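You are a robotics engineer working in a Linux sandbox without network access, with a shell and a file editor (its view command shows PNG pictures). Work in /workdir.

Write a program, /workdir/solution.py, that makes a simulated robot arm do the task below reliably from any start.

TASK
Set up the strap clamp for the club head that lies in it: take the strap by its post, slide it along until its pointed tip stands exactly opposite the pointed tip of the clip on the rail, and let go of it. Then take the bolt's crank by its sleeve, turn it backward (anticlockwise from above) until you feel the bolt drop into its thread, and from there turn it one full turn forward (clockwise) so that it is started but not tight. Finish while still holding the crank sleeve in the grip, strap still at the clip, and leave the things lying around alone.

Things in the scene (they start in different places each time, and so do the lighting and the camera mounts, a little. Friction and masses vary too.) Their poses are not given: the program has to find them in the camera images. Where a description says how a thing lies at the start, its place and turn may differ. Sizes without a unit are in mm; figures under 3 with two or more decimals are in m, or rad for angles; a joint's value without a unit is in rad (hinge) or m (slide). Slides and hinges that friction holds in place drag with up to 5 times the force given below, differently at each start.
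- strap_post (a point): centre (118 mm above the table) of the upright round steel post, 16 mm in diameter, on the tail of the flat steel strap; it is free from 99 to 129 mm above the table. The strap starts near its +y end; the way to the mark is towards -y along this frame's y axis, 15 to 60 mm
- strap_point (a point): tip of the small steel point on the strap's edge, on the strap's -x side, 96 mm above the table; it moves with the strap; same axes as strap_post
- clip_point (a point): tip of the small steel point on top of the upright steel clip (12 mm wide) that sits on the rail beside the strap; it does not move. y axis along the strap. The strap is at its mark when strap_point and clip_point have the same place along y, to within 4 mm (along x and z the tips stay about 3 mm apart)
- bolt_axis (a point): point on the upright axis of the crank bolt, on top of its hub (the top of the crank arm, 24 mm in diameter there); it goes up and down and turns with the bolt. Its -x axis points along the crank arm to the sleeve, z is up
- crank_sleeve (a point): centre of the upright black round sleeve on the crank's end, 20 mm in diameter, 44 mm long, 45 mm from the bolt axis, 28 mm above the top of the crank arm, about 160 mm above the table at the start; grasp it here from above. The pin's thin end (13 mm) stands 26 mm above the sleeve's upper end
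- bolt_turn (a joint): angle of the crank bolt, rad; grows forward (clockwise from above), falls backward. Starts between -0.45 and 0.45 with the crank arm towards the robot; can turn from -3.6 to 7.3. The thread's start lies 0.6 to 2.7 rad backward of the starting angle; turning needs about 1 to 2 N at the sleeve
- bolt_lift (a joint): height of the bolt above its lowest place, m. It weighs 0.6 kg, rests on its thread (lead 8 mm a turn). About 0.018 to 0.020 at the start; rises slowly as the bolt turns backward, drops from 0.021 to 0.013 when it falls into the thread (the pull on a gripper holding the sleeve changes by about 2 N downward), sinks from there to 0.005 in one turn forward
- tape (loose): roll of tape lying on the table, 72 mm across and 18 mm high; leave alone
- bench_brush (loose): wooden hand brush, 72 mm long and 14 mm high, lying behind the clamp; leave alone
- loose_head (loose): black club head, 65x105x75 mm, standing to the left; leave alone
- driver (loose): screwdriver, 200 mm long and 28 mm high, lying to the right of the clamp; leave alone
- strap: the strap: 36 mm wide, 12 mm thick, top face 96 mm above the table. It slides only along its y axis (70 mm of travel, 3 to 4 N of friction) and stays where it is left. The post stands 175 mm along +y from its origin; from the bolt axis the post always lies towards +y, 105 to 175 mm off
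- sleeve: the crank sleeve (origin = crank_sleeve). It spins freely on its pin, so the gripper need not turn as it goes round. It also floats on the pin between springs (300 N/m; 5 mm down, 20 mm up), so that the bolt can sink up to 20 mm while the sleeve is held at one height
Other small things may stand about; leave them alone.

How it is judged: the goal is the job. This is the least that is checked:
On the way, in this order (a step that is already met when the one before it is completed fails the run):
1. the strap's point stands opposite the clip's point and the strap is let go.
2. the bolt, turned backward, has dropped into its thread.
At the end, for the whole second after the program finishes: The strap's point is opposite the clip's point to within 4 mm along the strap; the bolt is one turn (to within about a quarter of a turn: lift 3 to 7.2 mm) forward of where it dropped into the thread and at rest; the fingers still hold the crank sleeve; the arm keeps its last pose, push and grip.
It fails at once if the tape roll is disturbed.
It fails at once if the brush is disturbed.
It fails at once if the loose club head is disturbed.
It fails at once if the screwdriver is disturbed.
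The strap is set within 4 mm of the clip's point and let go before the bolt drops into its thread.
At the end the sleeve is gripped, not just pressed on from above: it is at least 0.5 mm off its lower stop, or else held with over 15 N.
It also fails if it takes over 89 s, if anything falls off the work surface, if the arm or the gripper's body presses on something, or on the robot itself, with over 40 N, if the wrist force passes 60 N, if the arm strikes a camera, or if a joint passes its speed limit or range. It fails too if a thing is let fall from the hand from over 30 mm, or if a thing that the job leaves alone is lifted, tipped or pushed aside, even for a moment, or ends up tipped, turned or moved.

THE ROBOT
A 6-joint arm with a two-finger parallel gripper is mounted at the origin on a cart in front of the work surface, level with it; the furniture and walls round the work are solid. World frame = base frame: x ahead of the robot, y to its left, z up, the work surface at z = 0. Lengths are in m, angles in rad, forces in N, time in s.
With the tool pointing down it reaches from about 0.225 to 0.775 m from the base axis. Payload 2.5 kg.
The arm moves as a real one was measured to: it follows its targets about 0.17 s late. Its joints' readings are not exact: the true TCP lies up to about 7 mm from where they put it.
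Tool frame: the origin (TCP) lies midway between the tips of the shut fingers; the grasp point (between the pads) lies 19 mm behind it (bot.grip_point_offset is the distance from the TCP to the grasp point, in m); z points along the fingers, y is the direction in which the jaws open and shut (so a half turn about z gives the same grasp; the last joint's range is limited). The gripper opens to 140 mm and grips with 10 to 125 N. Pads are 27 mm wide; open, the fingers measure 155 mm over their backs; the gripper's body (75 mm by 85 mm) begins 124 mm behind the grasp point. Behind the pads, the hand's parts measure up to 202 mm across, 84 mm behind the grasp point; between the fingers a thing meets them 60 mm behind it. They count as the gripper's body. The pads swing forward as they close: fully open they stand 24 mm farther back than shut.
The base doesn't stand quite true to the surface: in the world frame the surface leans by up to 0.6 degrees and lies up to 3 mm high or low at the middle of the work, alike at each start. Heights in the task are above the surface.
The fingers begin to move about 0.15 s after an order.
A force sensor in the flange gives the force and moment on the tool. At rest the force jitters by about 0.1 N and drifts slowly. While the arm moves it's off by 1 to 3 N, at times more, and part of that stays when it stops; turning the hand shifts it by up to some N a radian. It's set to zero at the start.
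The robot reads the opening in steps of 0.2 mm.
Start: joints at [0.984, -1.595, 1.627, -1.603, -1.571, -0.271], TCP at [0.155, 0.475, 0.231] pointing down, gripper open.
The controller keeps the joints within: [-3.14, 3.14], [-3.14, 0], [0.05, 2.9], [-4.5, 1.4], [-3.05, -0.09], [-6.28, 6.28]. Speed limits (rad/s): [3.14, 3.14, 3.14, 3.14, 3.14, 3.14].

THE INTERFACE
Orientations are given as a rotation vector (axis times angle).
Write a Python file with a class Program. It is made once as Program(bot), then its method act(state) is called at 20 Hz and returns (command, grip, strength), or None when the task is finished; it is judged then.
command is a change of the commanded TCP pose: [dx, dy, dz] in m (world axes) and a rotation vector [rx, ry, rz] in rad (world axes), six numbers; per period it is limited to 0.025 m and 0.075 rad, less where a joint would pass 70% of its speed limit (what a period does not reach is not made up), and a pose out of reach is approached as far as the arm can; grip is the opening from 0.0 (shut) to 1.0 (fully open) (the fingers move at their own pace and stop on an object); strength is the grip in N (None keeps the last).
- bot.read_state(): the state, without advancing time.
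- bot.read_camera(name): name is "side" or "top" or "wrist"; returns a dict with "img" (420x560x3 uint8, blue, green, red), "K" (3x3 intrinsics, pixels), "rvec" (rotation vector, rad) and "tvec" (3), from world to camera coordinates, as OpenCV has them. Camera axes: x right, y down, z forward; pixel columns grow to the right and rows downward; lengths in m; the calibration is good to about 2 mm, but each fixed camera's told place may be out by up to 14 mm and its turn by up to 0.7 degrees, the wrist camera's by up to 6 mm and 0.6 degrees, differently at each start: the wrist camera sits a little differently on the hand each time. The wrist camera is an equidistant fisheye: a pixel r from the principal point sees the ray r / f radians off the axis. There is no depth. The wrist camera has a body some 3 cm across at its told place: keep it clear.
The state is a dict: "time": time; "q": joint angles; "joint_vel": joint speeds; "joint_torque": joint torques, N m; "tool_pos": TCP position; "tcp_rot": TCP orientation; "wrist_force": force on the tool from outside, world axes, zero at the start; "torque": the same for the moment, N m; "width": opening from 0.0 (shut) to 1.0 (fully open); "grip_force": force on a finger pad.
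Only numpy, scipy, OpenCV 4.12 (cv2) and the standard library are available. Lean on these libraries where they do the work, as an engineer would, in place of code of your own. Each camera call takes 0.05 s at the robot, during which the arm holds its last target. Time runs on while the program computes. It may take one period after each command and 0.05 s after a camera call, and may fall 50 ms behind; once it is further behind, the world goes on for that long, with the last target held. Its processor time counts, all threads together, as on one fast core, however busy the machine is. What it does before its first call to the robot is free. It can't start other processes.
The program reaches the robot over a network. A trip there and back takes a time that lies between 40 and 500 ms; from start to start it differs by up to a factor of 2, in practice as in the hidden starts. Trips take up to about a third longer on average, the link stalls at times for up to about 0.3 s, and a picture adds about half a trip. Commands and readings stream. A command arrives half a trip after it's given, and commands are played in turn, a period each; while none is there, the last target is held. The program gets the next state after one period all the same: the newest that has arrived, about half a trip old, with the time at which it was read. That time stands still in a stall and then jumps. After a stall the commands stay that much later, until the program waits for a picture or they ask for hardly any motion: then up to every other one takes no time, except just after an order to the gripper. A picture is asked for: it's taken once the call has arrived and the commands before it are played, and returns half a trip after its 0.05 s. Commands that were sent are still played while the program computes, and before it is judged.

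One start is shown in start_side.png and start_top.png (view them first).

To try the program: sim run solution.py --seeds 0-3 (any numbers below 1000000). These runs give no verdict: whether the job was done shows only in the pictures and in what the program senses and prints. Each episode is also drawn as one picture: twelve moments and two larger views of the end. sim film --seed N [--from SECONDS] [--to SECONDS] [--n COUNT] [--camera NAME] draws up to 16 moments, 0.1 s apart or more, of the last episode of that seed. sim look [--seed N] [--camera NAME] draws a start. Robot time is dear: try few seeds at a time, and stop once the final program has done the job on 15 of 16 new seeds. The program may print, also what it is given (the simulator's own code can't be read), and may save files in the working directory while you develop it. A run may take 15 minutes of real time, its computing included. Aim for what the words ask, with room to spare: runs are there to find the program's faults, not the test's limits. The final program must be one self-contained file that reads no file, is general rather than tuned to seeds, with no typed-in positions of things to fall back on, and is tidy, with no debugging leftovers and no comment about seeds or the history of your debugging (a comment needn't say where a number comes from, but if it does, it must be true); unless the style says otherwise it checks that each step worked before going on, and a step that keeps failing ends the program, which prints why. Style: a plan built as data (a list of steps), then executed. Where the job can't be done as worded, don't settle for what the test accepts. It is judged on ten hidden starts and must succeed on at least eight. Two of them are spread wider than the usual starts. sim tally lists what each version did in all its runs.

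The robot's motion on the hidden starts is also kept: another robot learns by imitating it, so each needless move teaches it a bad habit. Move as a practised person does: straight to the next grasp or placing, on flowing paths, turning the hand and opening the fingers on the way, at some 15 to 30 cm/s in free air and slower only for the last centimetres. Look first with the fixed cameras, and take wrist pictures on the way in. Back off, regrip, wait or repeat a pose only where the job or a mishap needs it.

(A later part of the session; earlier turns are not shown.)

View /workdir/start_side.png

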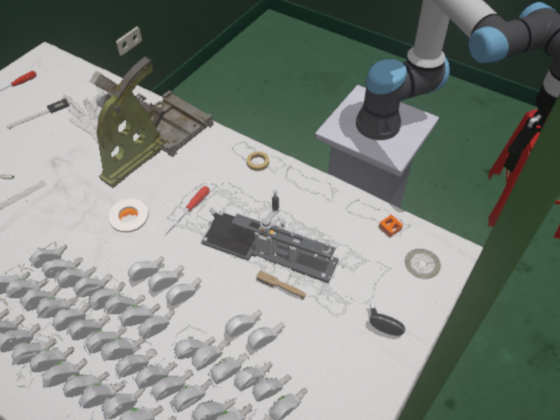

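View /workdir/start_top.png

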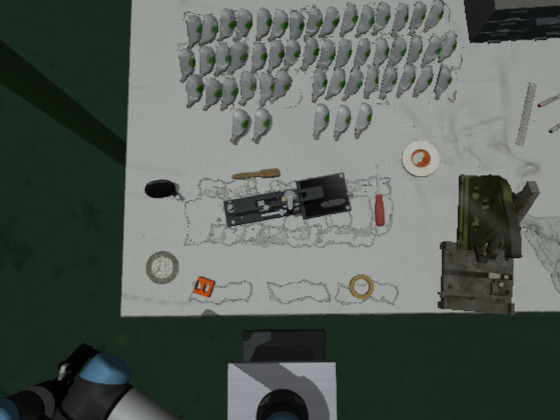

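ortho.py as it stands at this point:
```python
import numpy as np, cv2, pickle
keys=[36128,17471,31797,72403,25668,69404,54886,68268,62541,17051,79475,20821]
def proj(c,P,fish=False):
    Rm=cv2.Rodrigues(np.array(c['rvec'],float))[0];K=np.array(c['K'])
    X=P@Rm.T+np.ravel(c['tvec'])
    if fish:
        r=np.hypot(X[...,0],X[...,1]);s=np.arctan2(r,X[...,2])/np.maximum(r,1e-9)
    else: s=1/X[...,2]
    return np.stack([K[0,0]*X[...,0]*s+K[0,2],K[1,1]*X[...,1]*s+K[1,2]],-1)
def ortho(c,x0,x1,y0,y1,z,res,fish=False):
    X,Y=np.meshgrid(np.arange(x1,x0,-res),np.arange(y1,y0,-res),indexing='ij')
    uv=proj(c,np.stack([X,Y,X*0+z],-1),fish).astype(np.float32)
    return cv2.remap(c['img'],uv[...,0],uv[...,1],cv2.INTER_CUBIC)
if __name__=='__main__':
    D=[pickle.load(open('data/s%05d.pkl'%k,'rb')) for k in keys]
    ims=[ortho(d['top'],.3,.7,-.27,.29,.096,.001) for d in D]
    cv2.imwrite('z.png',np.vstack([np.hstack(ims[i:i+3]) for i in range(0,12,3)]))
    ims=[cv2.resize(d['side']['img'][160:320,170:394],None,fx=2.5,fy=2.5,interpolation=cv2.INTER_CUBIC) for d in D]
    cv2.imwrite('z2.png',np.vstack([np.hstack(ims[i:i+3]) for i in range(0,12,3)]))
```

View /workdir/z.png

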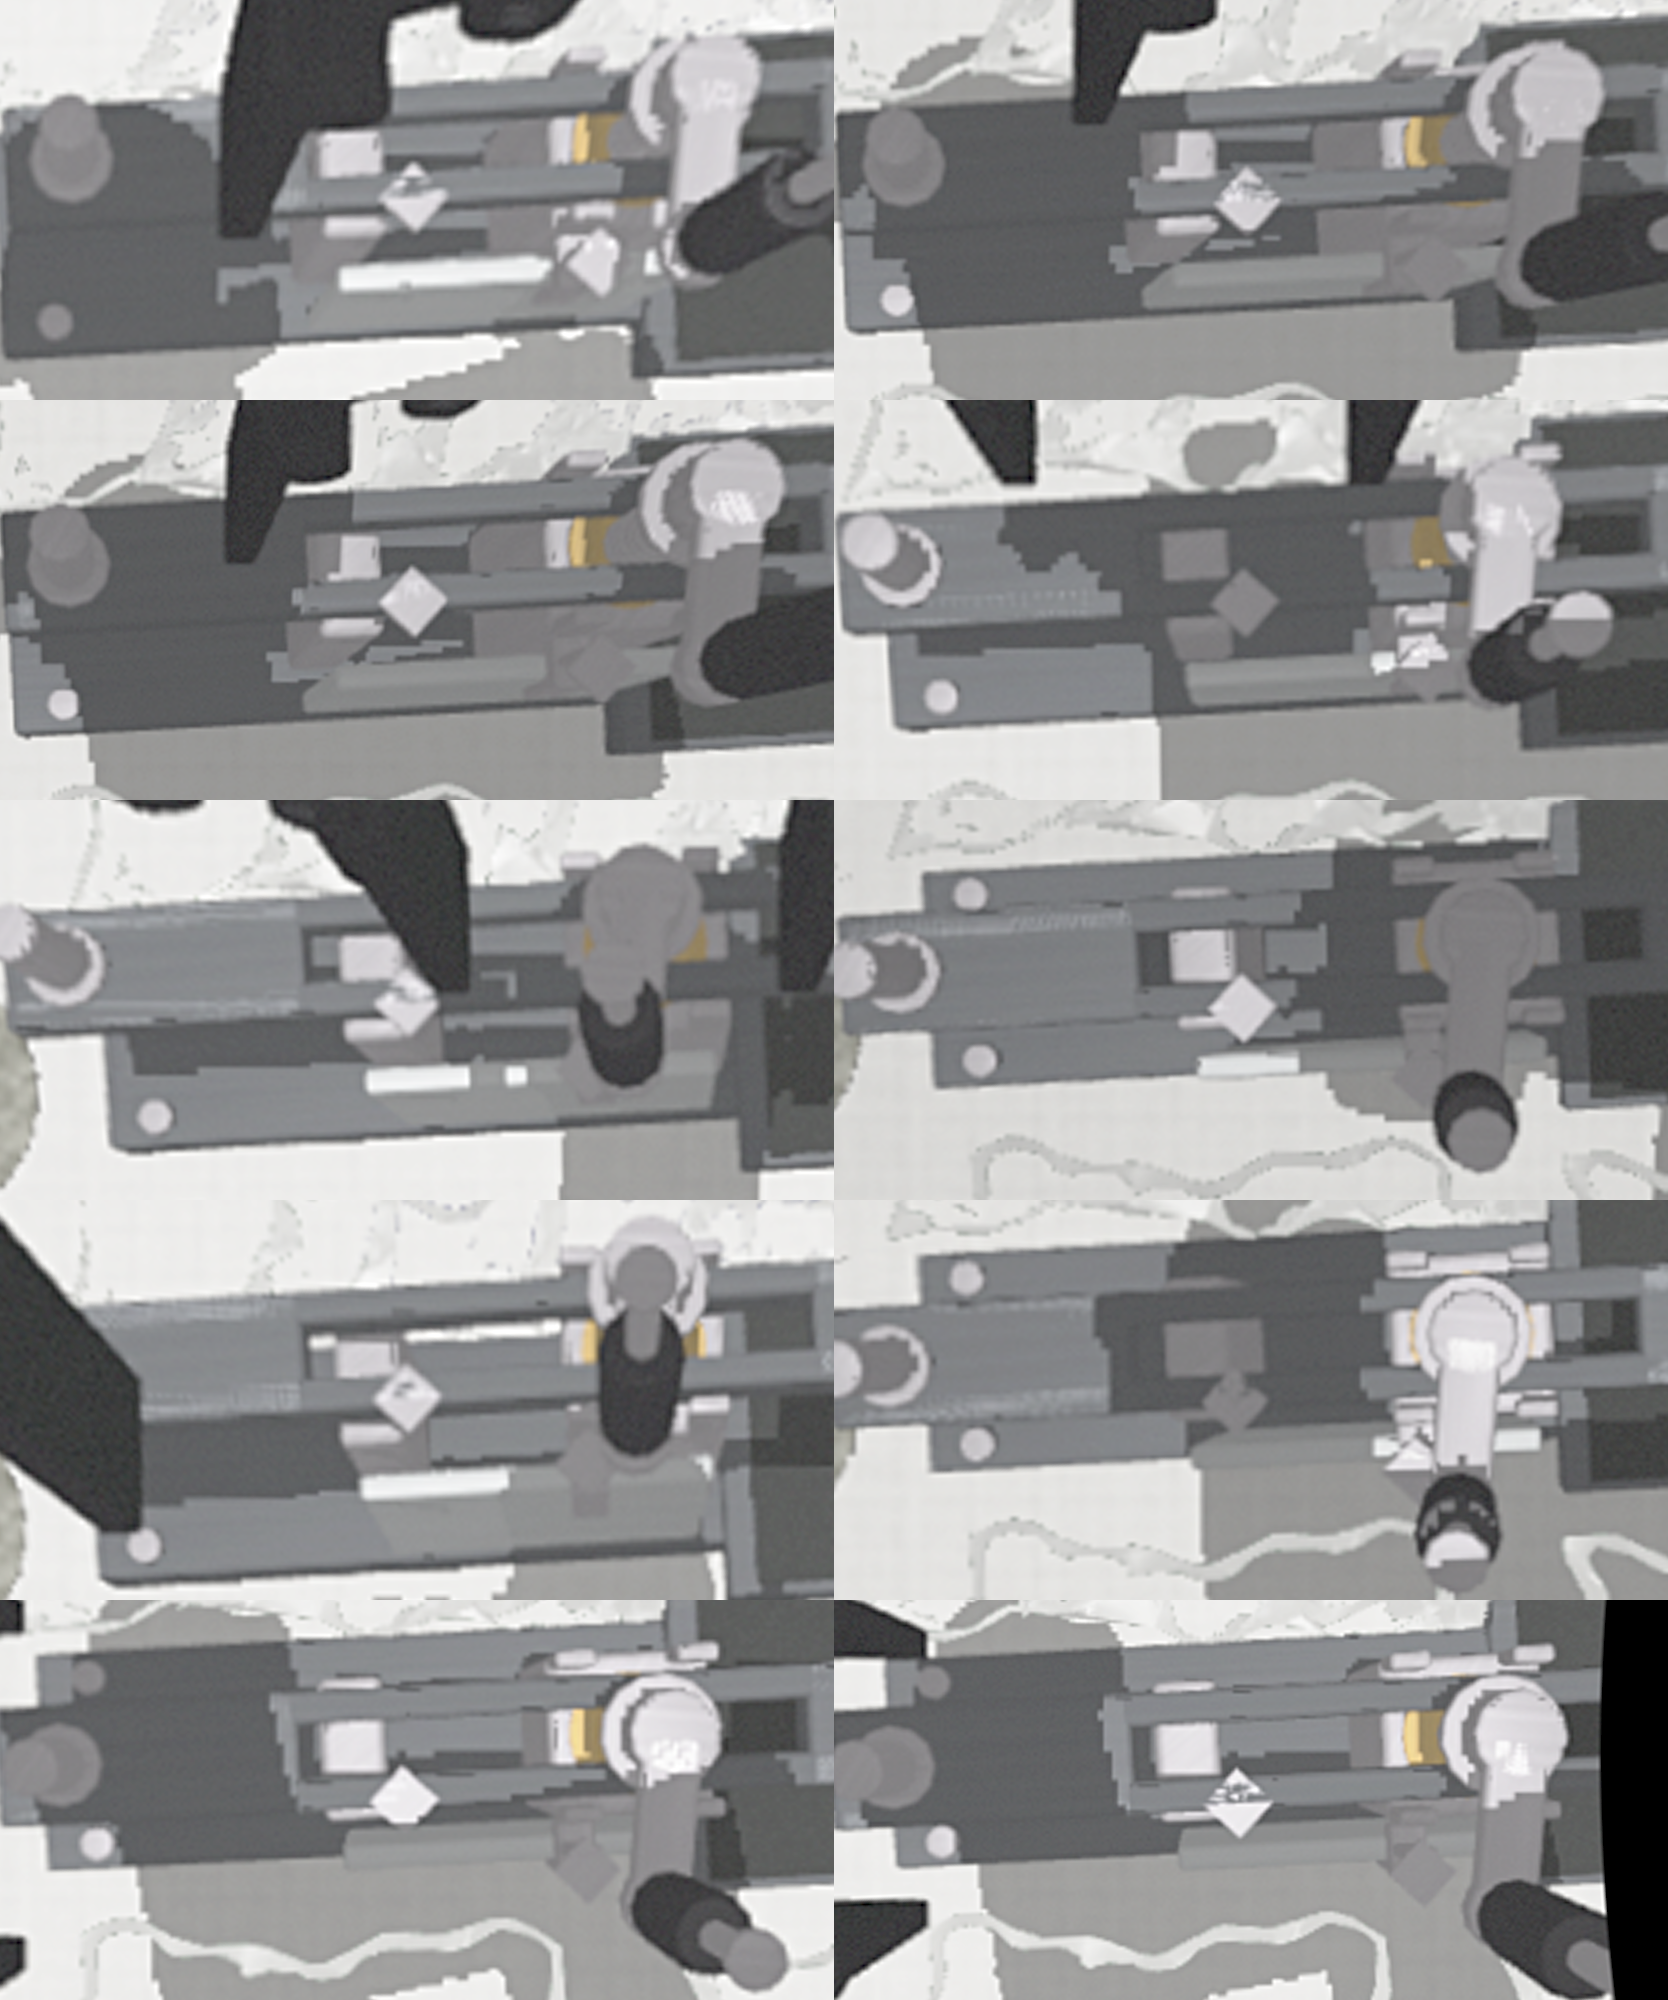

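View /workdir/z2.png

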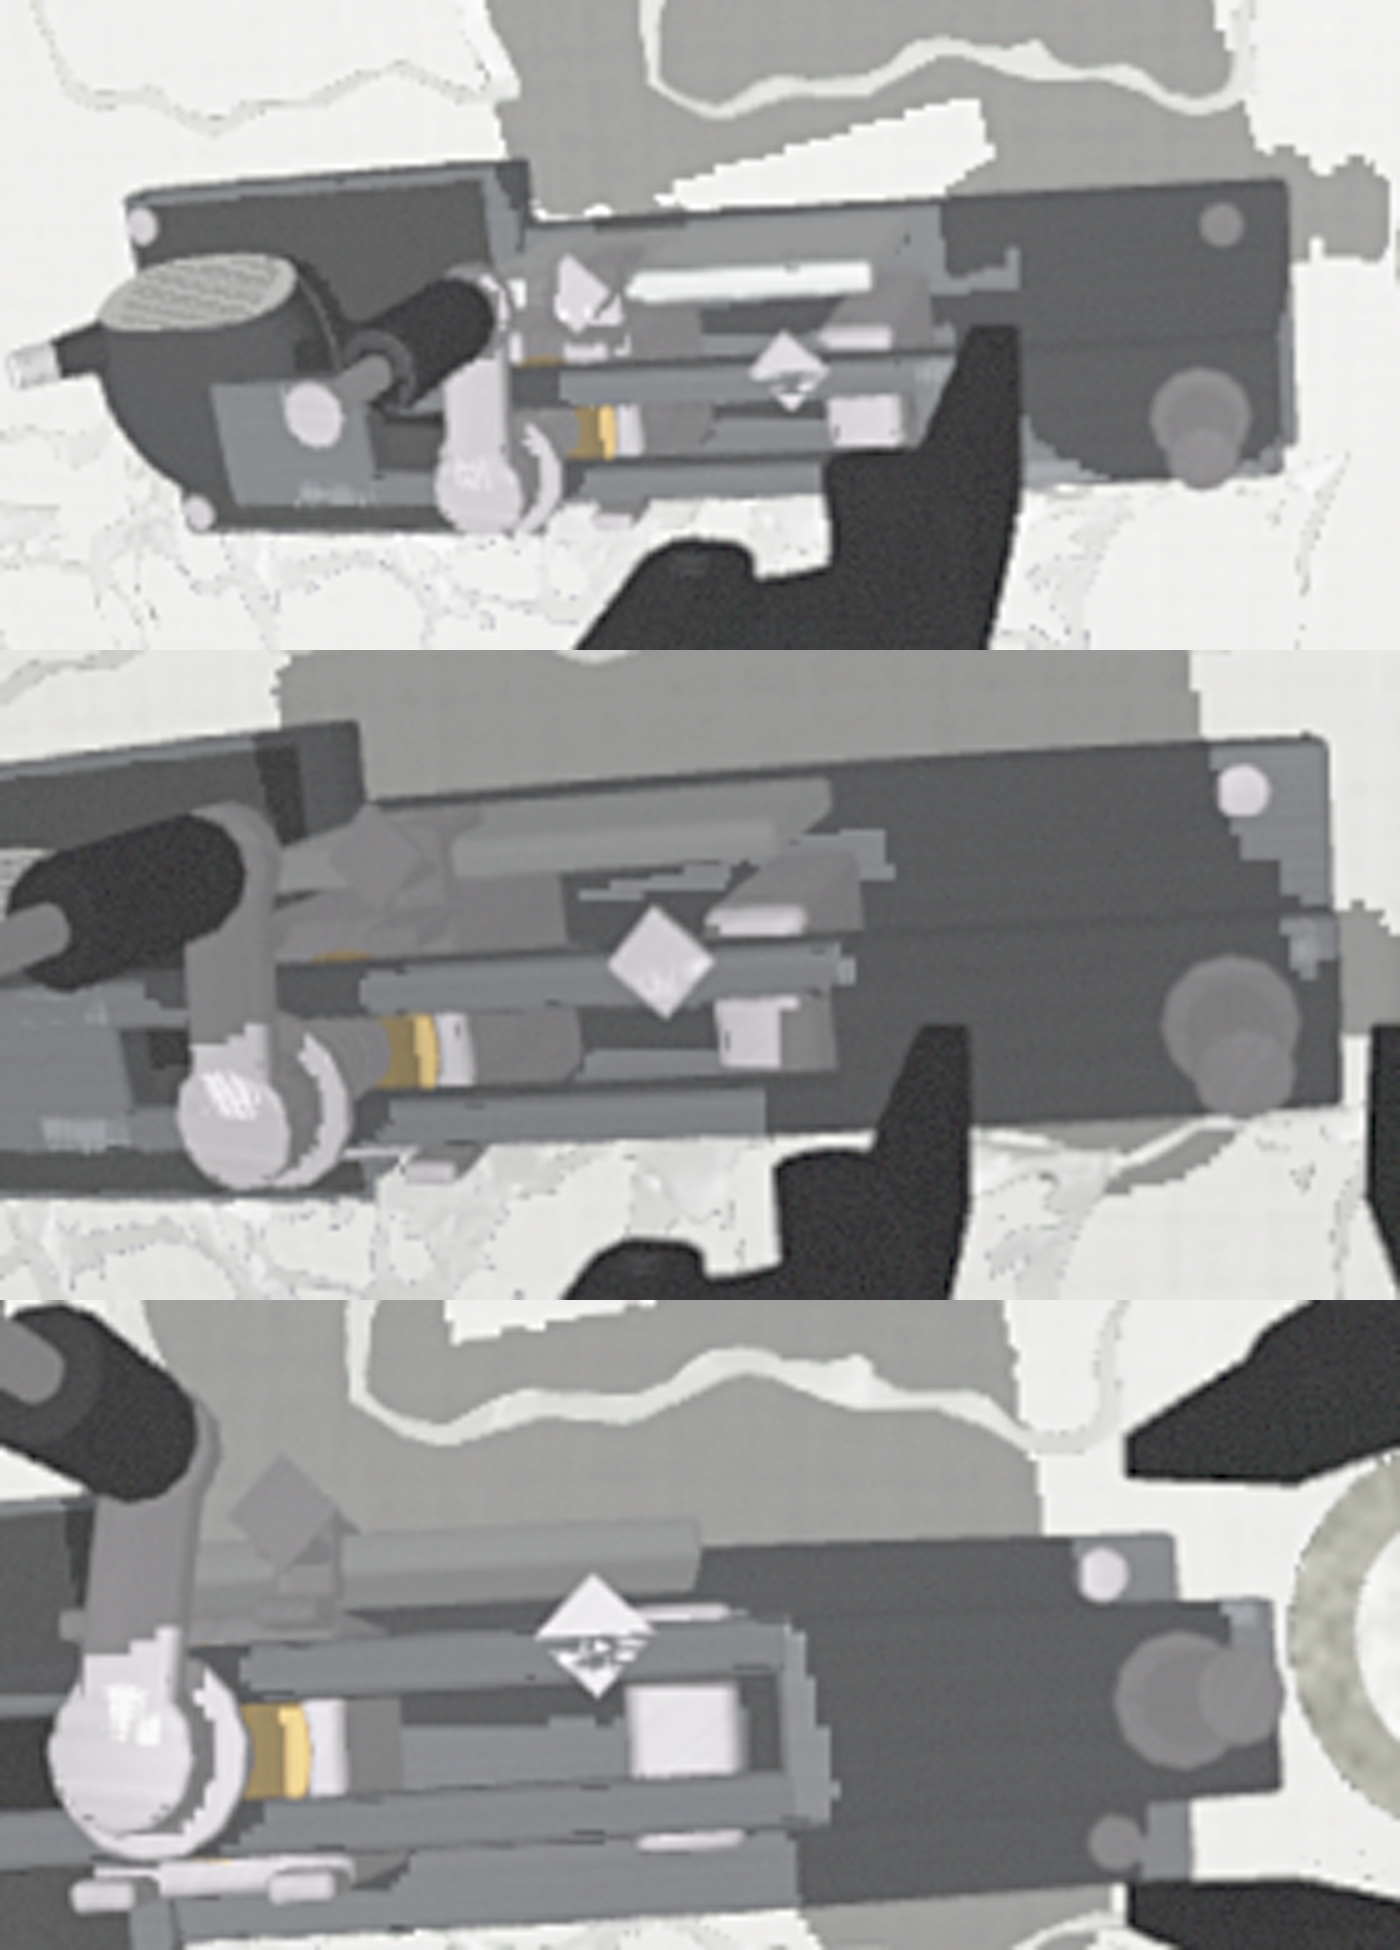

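```bash
cd /workdir; cat > tri.py <<'E'
import pickle,cv2,numpy as np
from ortho import *
from scipy.optimize import least_squares
o=pickle.load(open('data/survey.pkl','rb'))
order=(0,1,2,3,4,5,6,8,9,10)
def fo(u,v):
    i=order[(v//400)*2+u//834];u%=834;v%=400
    return i,proj(o[i],np.array([.505-v*.0003,.27-u*.0003,.096]),True)
def fm(u,v): return (v//420)*3+u//560,np.array([u%560,v%420.])
F={'sd':[fo(413,198),fo(1247,200),fo(413,601),fo(1245,602),fo(1242,1008),fo(407,1397),fo(403,1799),fo(1238,1802)],
'cd':[fo(600,668),fo(1433,267),fo(586,1869),fo(1421,1870),fo(598,265)],
'collar':[fo(71,160),fo(903,163),fo(68,566),fo(900,565),fo(63,965),fo(898,971),fo(889,1366),fo(60,1765)],
'ptop':[fo(68,122),fo(898,134),fo(61,533),fo(870,541),fo(850,969),fo(28,1768)],
'hub':[fo(716,78),fo(1558,92),fo(737,486),fo(1517,502),fo(1478,934),fo(1470,1332),fo(676,1733),fo(1522,1733)],
'pin':[fo(1581,623),fo(1478,1139),fo(645,1276),fo(1457,1560),fo(757,1961)],
'scr1':[fo(55,322),fo(896,299),fo(63,704),fo(940,696),fo(155,1116),fo(980,1060),fo(143,1545),fo(977,1444),fo(96,1844)],
'scr2':[fo(970,894),fo(966,1278),fo(89,1677),fo(933,1683)],
'scr3':[fm(68,205),fm(105,587),fm(713,610),fm(1254,540),fm(789,1002)],
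'scr4':[fm(80,263),fm(114,659),fm(723,680),fm(1262,614),fm(794,1077)],
'c1':[fo(110,1140),fo(935,1086),fo(930,1471),fo(49,1868),fo(893,722)],
'c2':[fo(922,874),fo(918,1256),fo(37,1657)],
'rail':[fo(340,278),fo(367,1080),fo(1199,1066),fo(362,1487)],
}
out={}
for k,ob in F.items():
    r=least_squares(lambda p:np.concatenate([proj(o[i],p,True)-uv for i,uv in ob]),[.45,.1,.1]);out[k]=r.x;print(k,r.x.round(4),np.abs(r.fun).max().round(1))
d=out['collar']-out['hub'];a=np.arctan2(-d[0],d[1]);print(a)
Rz=np.array([[np.cos(a),-np.sin(a),0],[np.sin(a),np.cos(a),0],[0,0,1]])
for k,p in out.items():print(k,((p-out['hub']*[1,1,0])@Rz*1000).round(1))
ims=[]
for i in (5,7,4):
    X,Y=np.meshgrid(np.arange(.08,-.08,-.00025),np.arange(.21,-.21,-.00025),indexing='ij')
    uv=proj(o[i],np.stack([X,Y,X*0+.012],-1)@Rz.T+out['hub']*[1,1,0],True).astype(np.float32)
    ims.append(cv2.remap(o[i]['img'],uv[...,0],uv[...,1],cv2.INTER_CUBIC))
cv2.imwrite('z.png',(255*(np.vstack(ims)/255.)**.6).astype(np.uint8))
D=[pickle.load(open('data/s%05d.pkl'%k,'rb')) for k in keys]
from scipy.spatial.transform import Rotation as R
ims=[]
for d in D:
    T=R.from_rotvec(d['st']['tcp_rot']).as_matrix()
    im=cv2.resize(d['wrist']['img'],None,fx=4,fy=4,interpolation=cv2.INTER_CUBIC)
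    for x in (-.0135,.0135):
      for y in (-.07,.07):
        uv=proj(d['wrist'],T@[x,y,-.024]+d['st']['tool_pos'],True);cv2.circle(im,tuple((uv*4+1.5).round().astype(int)),3,(0,0,255),-1)
    ims.append(np.hstack([im[860:1200,520:780],im[860:1200,1480:1740]]))
cv2.imwrite('z2.png',np.vstack([np.hstack(ims[i:i+3]) for i in range(0,12,3)]))
E
python3 tri.py
```

View /workdir/z.png

View /workdir/z2.png

```text
sd [0.4441 0.1477 0.0996] 1.5
cd [0.4241 0.0944 0.1028] 1.2
collar [0.4545 0.2493 0.1011] 1.3
ptop [0.4542 0.2492 0.1311] 2.1
hub [0.4633 0.0782 0.14  ] 2.2
pin [0.4173 0.0823 0.2145] 1.2
scr1 [0.4251 0.2564 0.0205] 1.8
scr2 [0.4865 0.2638 0.0129] 1.4
scr3 [ 0.42   -0.0968  0.0267] 2.9
scr4 [ 0.5244 -0.0923  0.0261] 1.6
c1 [0.4159 0.2752 0.0161] 1.6
c2 [0.4949 0.2845 0.0062] 1.4
rail [0.4249 0.1642 0.0794] 0.8
0.05111479208037818
sd [-15.6  70.4  99.6]
cd [-38.2  18.2 102.8]
collar [ -0.  171.3 101.1]
ptop [ -0.4 171.2 131.1]
hub [  0.   0. 140.]
pin [-45.7   6.4 214.5]
scr1 [-29.  180.   20.5]
scr2 [ 32.7 184.2  12.9]
scr3 [ -52.1 -172.6   26.7]
scr4 [  52.3 -173.4   26.1]
c1 [-37.3 199.2  16.1]
c2 [ 42.1 204.4   6.2]
rail [-33.9  87.9  79.4]
```

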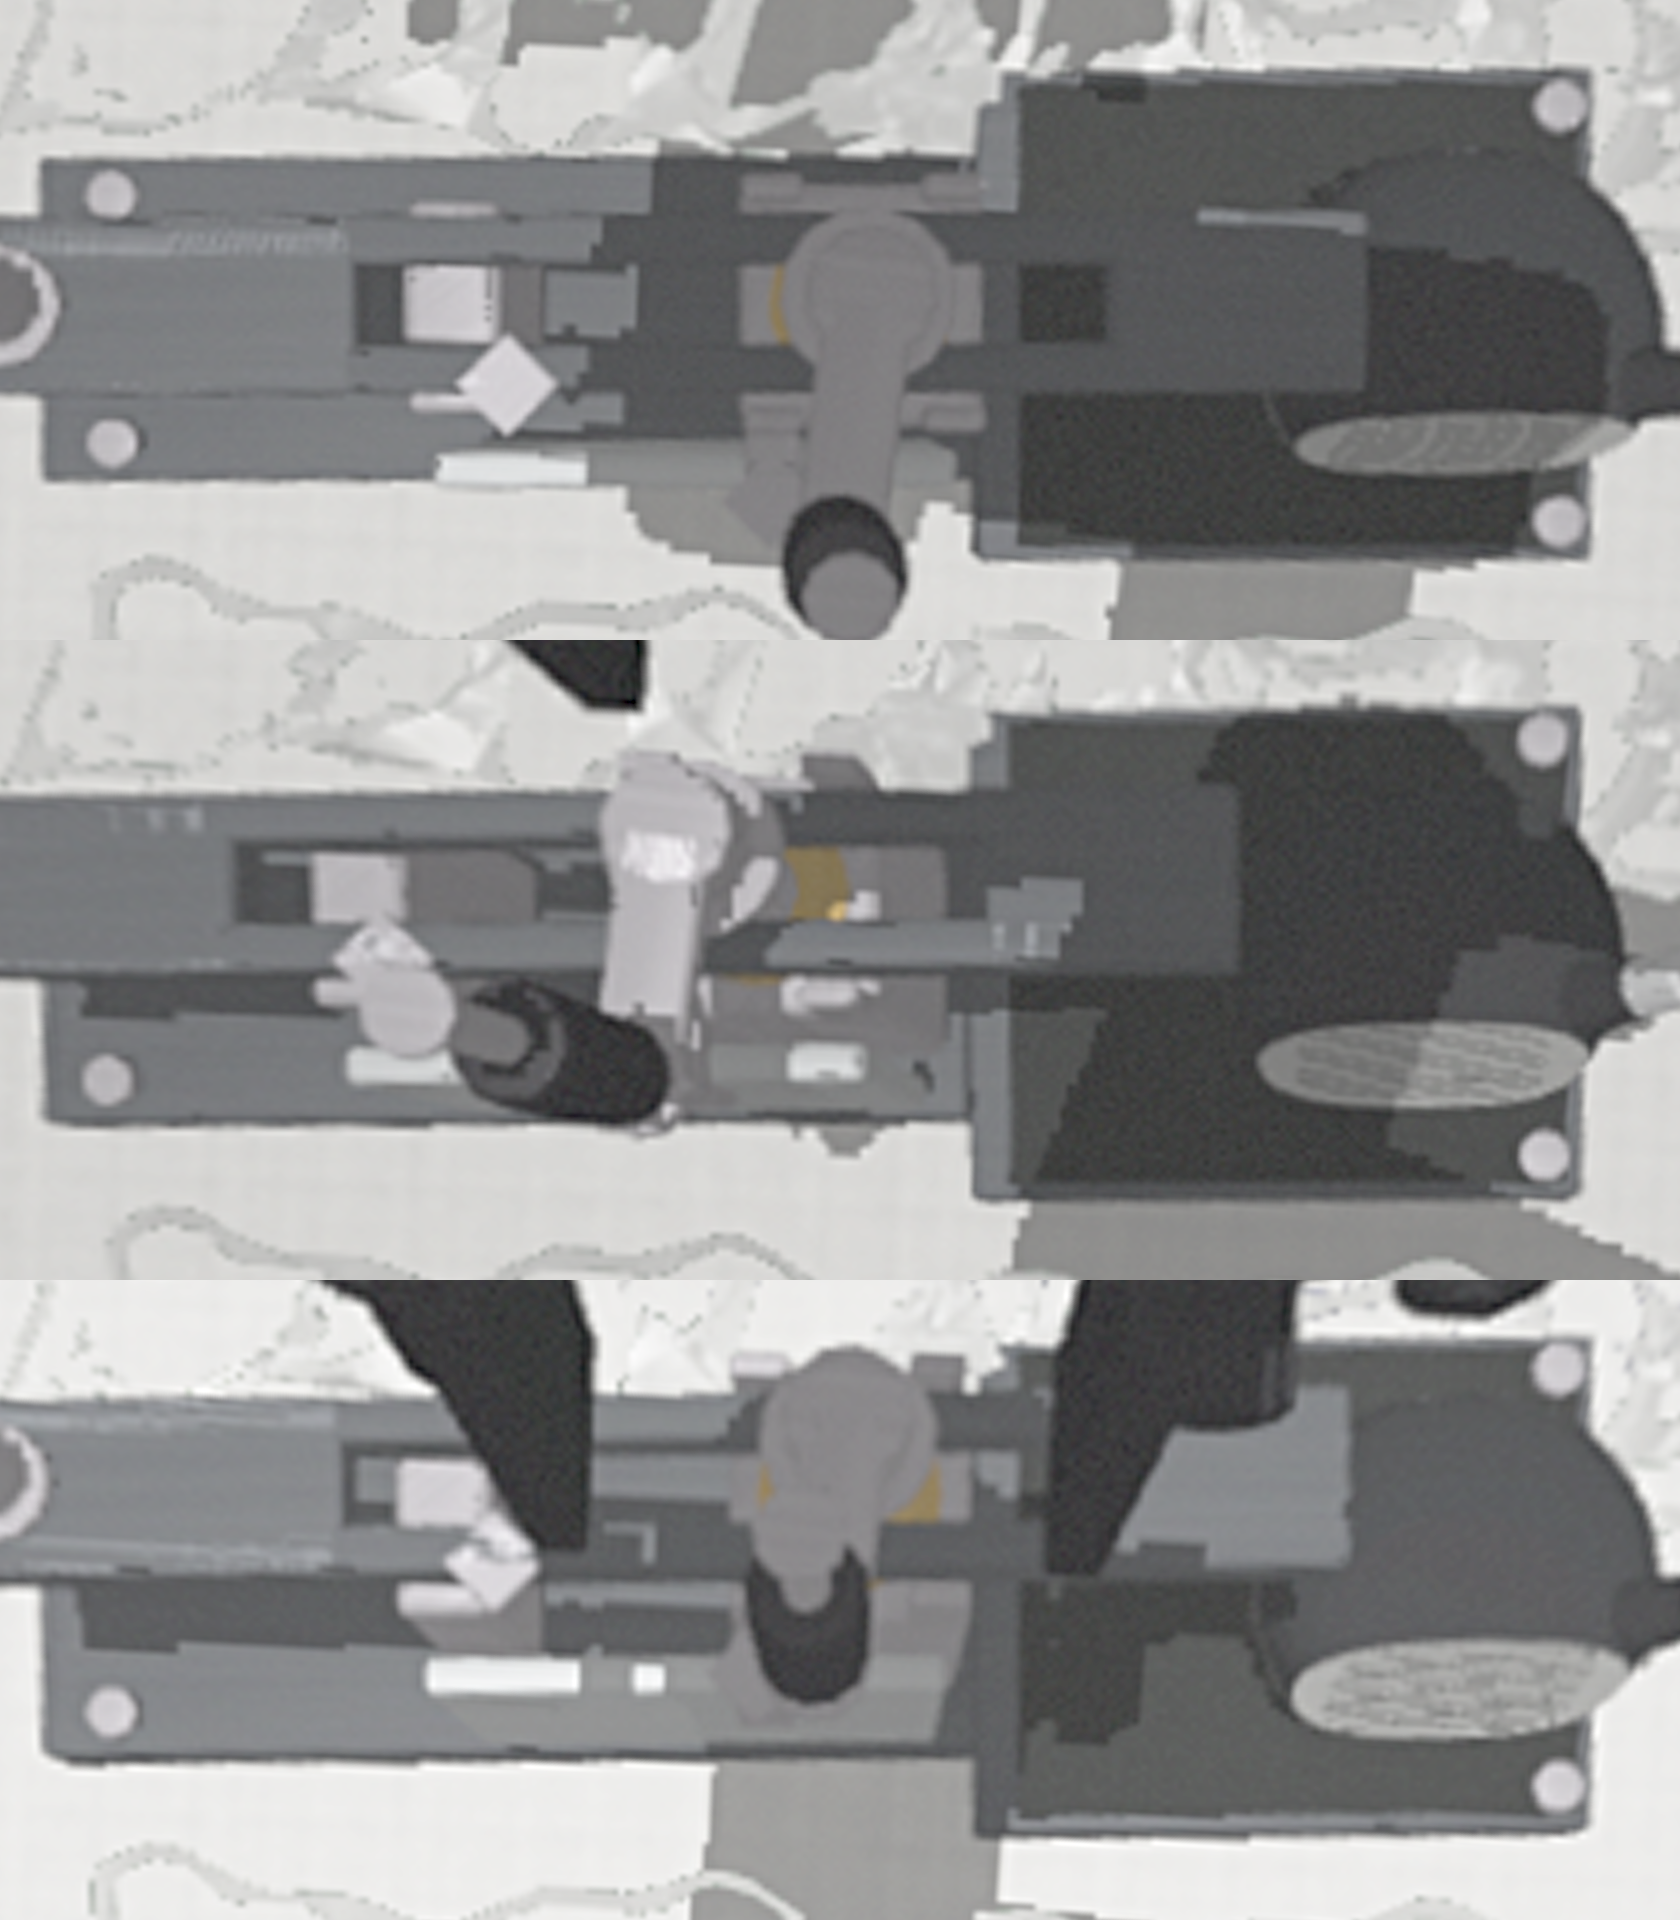

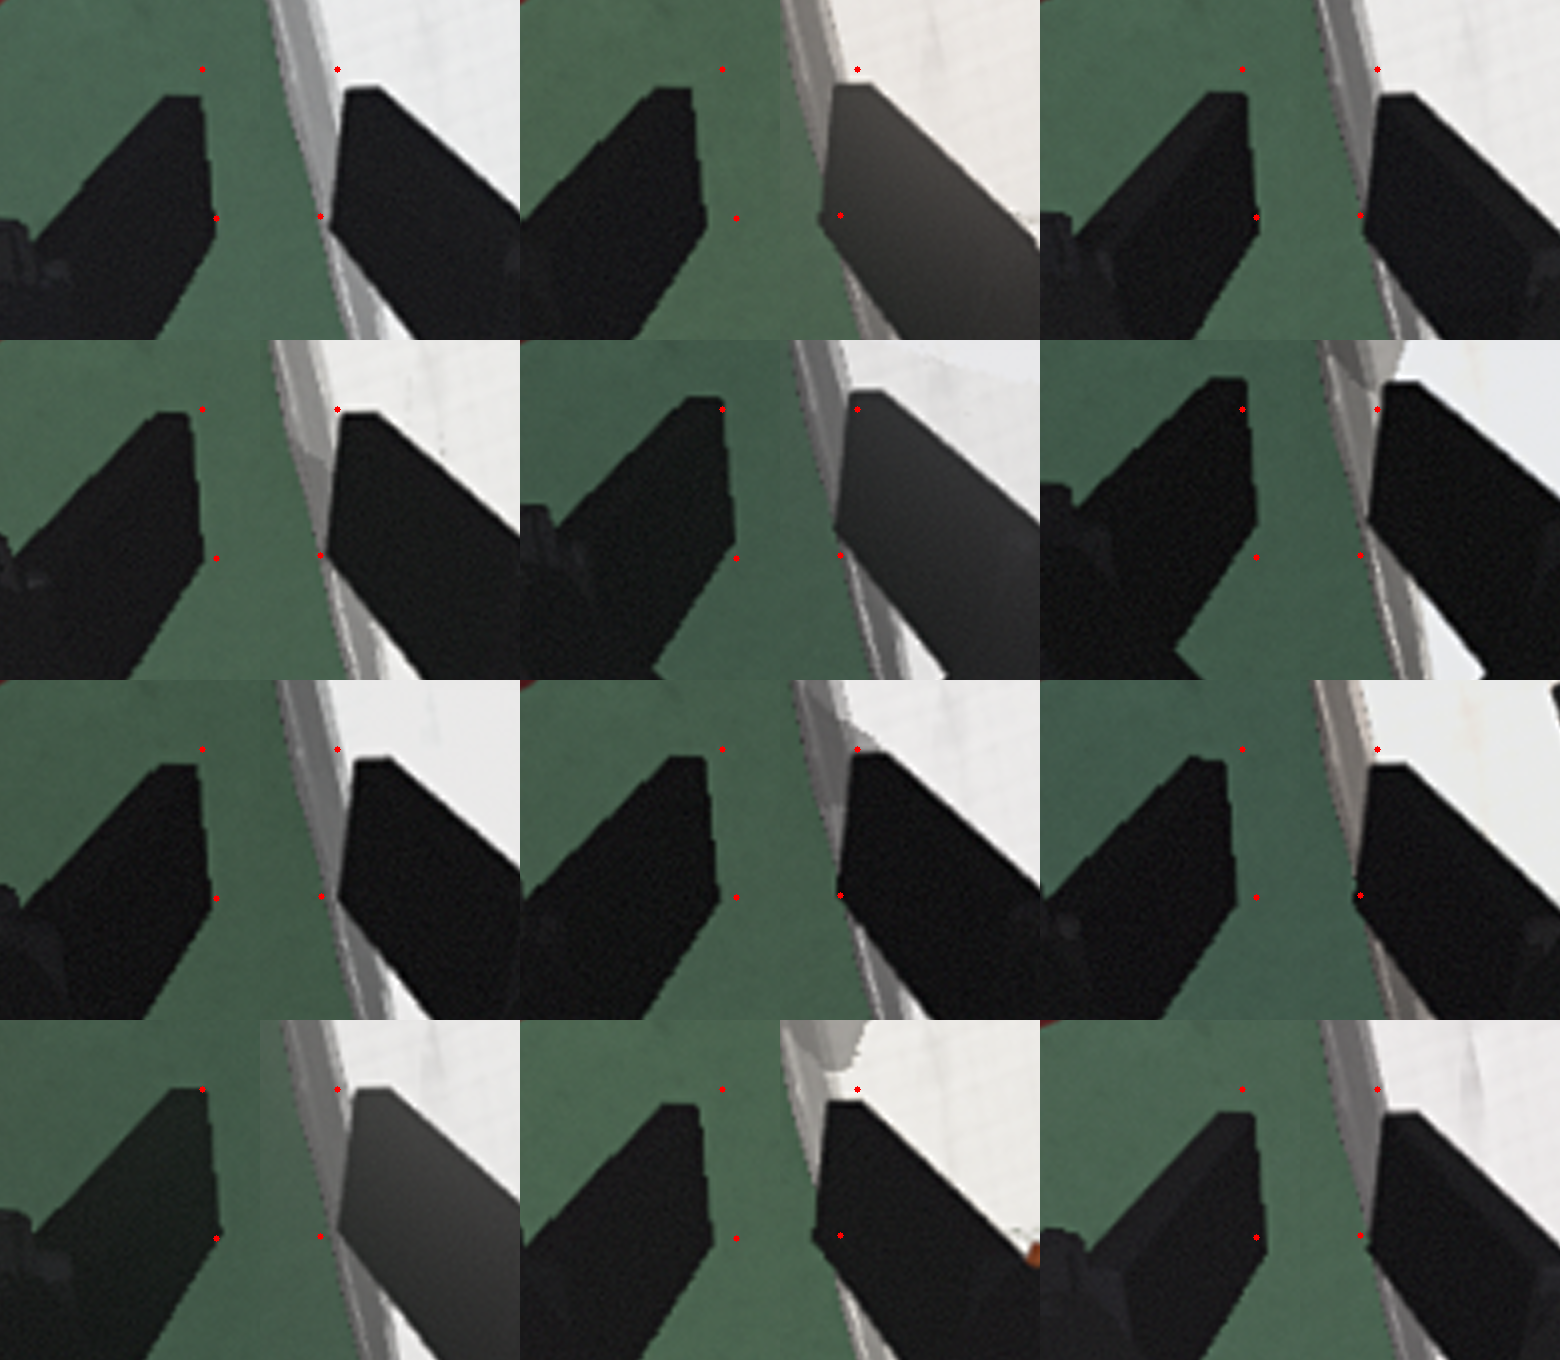

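```bash
cd /workdir; cat > bundle.py <<'E'
import pickle,cv2,numpy as np
from scipy.spatial.transform import Rotation as R
from scipy.optimize import least_squares
from scipy.ndimage import map_coordinates
from ortho import proj
o=pickle.load(open('data/survey.pkl','rb'))
def seg(a,b,z,pol,n):
    a=np.r_[a,z];b=np.r_[b,z];t=(np.arange(n)+1)/(n+1);d=b-a
    return np.c_[a+t[:,None]*d,np.tile(d/np.linalg.norm(d),(n,1)),np.full(n,pol)]
def poly(pts,z,pol,n): return np.vstack([seg(a,b,z,pol,n) for a,b in zip(pts[:-1],pts[1:])])
def circ(x,y,z,r,pol,n=16):
    t=np.arange(n)*2*np.pi/n;return np.c_[x+r*np.cos(t),y+r*np.sin(t),t*0+z,-np.sin(t),np.cos(t),t*0,t*0+pol]
def dia(x,y,z,h,pol): return poly([(x+h,y),(x,y+h),(x-h,y),(x,y-h),(x+h,y)],z,pol,6)
G=dict(X=463.3,Y=78.2,Z=3,rx=-15,ry=0,rz=51,mx=0,my=0,mz=0,ax=0,ay=0,az=0,s=171.3,c=18.2,a=140,nw=40,ww=60,y1=203,y2=-26,y3=-180,zb=12,s1x=31,s1y=184,s1z=16,s2x=52,s2y=-173,s2z=20,sr=6,
 dx=-16,dy=-100.5,dz=97.5,dh=10,cx=-38.5,cz=99,ch=10,colr=12,colz=99,ptz=129,ptr=8,hz=136,hr=12,wz=116,wr=16,pz=211,pr=6.5,aw=8,sl=8,sl1=-70,se1=16,se2=-272,rlx=-34,rlw=4,rlz=76,rly=88,qy1=96,qy2=78,qz=84,cr=45)
def model(g,cam):
    g=type('o',(),g);s=g.s
    E=[seg((-g.nw,g.y1),(-g.nw,g.y2),0 if cam[0]<-g.nw else g.zb,-1,25),seg((g.nw,g.y2),(g.nw,g.y1),g.zb,-1,25),seg((g.nw,g.y1),(-g.nw,g.y1),g.zb,-1,10),
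    seg((-g.ww,g.y2),(-g.ww,g.y3),0 if cam[0]<-g.ww else g.zb,-1,16),seg((g.ww,g.y3),(g.ww,g.y2),g.zb,-1,16),seg((-g.ww,g.y3),(g.ww,g.y3),g.zb,-1,14),seg((-g.nw,g.y2),(-g.ww,g.y2),0 if cam[1]>g.y2 else g.zb,-1,4)]
    for k in(-1,1):E+=[circ(k*g.s1x,g.s1y,g.s1z,g.sr,1),circ(k*g.s2x,g.s2y,g.s2z,g.sr,1)]
    E+=[dia(g.dx,s+g.dy,g.dz,g.dh,1),dia(g.cx,g.c,g.cz,g.ch,0),circ(0,s,g.colz,g.colr,1),circ(0,s,g.ptz,g.ptr,1),circ(0,0,g.hz,g.hr,1),circ(0,0,g.wz,g.wr,1)]
    E+=[poly([(18,s+g.se2),(18,s+g.se1),(-18,s+g.se1),(-18,s+g.se2),(18,s+g.se2)],96,0,16),seg((-g.sl,s+g.sl1),(-g.sl,s-220),96,0,12)]
    E+=[poly([(g.rlx+g.rlw,0),(g.rlx+g.rlw,g.rly),(g.rlx-g.rlw,g.rly),(g.rlx-g.rlw,0)],g.rlz,1,6),seg((6,g.qy1),(-6,g.qy1),g.qz,1,4),seg((-6,g.qy2),(6,g.qy2),g.qz,1,4)]
    C=np.vstack([circ(-g.cr,0,g.pz,g.pr,0),seg((-12,g.aw),(-36,g.aw),g.hz,1,6),seg((-36,-g.aw),(-12,-g.aw),g.hz,1,6)]);M=R.from_rotvec([0,0,-g.a/1e3]).as_matrix()
    C[:,:3]=C[:,:3]@M.T;C[:,3:6]=C[:,3:6]@M.T
    return np.vstack(E+[C])
def pr(g,c):
    M=R.from_rotvec(np.array([g['rx'],g['ry'],g['rz']])/1e3).as_matrix();t=np.array([g['X'],g['Y'],g['Z']])
    Rm=cv2.Rodrigues(np.array(c['rvec']))[0];cam=(-Rm.T@np.ravel(c['tvec'])*1e3-t)@M
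    A=R.from_rotvec(np.array([g['ax'],g['ay'],g['az']])/1e3).as_matrix()
    c2=dict(K=c['K'],rvec=cv2.Rodrigues(A@Rm)[0],tvec=A@np.ravel(c['tvec'])+np.array([g['mx'],g['my'],g['mz']])/1e3)
    E=model(g,cam);u=proj(c2,(E[:,:3]@M.T+t)/1e3,True);d=proj(c2,((E[:,:3]+E[:,3:6]*.1)@M.T+t)/1e3,True)-u
    d/=np.linalg.norm(d,axis=1)[:,None];return u,np.c_[d[:,1],-d[:,0]],E[:,6]
names=list(G);x=np.array([G[k] for k in names],float);x0=x.copy()
gr=[cv2.GaussianBlur(c['img'].astype(np.float32).mean(2),(0,0),.6) for c in o]
for rad in (4,3,3,2,2,1.5,1.5,1.5):
    g=dict(zip(names,x));T=[]
    for c,im in zip(o,gr):
        u,n,pol=pr(g,c);t=np.arange(-rad-.5,rad+.51,.25);q=u[:,None]+t[None,:,None]*n[:,None]
        v=map_coordinates(im,[q[...,1],q[...,0]],order=3);d=v[:,4:]-v[:,:-4];d=np.where(pol[:,None]==0,abs(d),d*pol[:,None]);k=d.argmax(1)
        ok=(k>0)&(k<d.shape[1]-1)&(d.max(1)>3);T.append((u+t[2:-2][k][:,None]*n,n,ok))
    def res(x):
        g=dict(zip(names,x));return np.concatenate([((pr(g,c)[0]-q)*n).sum(1)[ok] for c,(q,n,ok) in zip(o,T)]+[(x-x0)/50])
    r=least_squares(res,x,loss='cauchy',f_scale=.4,max_nfev=8);x=r.x;print(len(r.fun),np.median(abs(r.fun)))
g=dict(zip(names,x));print({k:round(float(v),1) for k,v in g.items()})
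ims=[]
for i,x_,y_ in((0,30,150),(3,70,140),(5,110,70)):
    im=cv2.resize(o[i]['img'],None,fx=5,fy=5,interpolation=cv2.INTER_CUBIC)
    for p in pr(g,o[i])[0]:cv2.circle(im,tuple((p*5+2).round().astype(int)),2,(0,0,255),-1)
    ims.append(im[y_*5:y_*5+650,x_*5:x_*5+1650])
cv2.imwrite('z.png',np.vstack(ims))
E
time python3 bundle.py
```

View /workdir/z.png

```text
3544 0.43263284854297096
3615 0.2921981766644952
3611 0.2675759109418072
3491 0.25284898509272374
3496 0.25176899338389314
3367 0.2492838562709238
3367 0.24967338085733268
3364 0.24936189869569103
{'X': 463.6, 'Y': 77.8, 'Z': 5.7, 'rx': -4.9, 'ry': -10.8, 'rz': 49.3, 'mx': 0.8, 'my': -2.0, 'mz': 2.0, 'ax': -5.3, 'ay': -6.7, 'az': -6.5, 's': 172.1, 'c': 18.7, 'a': 139.2, 'nw': 40.1, 'ww': 60.2, 'y1': 201.6, 'y2': -24.4, 'y3': -181.3, 'zb': 14.8, 's1x': 30.2, 's1y': 181.7, 's1z': 19.2, 's2x': 50.3, 's2y': -171.4, 's2z': 18.9, 'sr': 5.7, 'dx': -16.1, 'dy': -100.8, 'dz': 97.4, 'dh': 10.2, 'cx': -39.3, 'cz': 100.8, 'ch': 10.1, 'colr': 11.9, 'colz': 99.9, 'ptz': 129.6, 'ptr': 7.3, 'hz': 134.8, 'hr': 11.3, 'wz': 120.9, 'wr': 16.3, 'pz': 212.4, 'pr': 6.3, 'aw': 7.5, 'sl': 8.1, 'sl1': -70.1, 'se1': 20.0, 'se2': -271.8, 'rlx': -34.0, 'rlw': 3.5, 'rlz': 76.2, 'rly': 90.1, 'qy1': 95.4, 'qy2': 76.2, 'qz': 79.0, 'cr': 45.2}

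real	1m4.533s
user	1m16.499s
sys	0m0.225s
```

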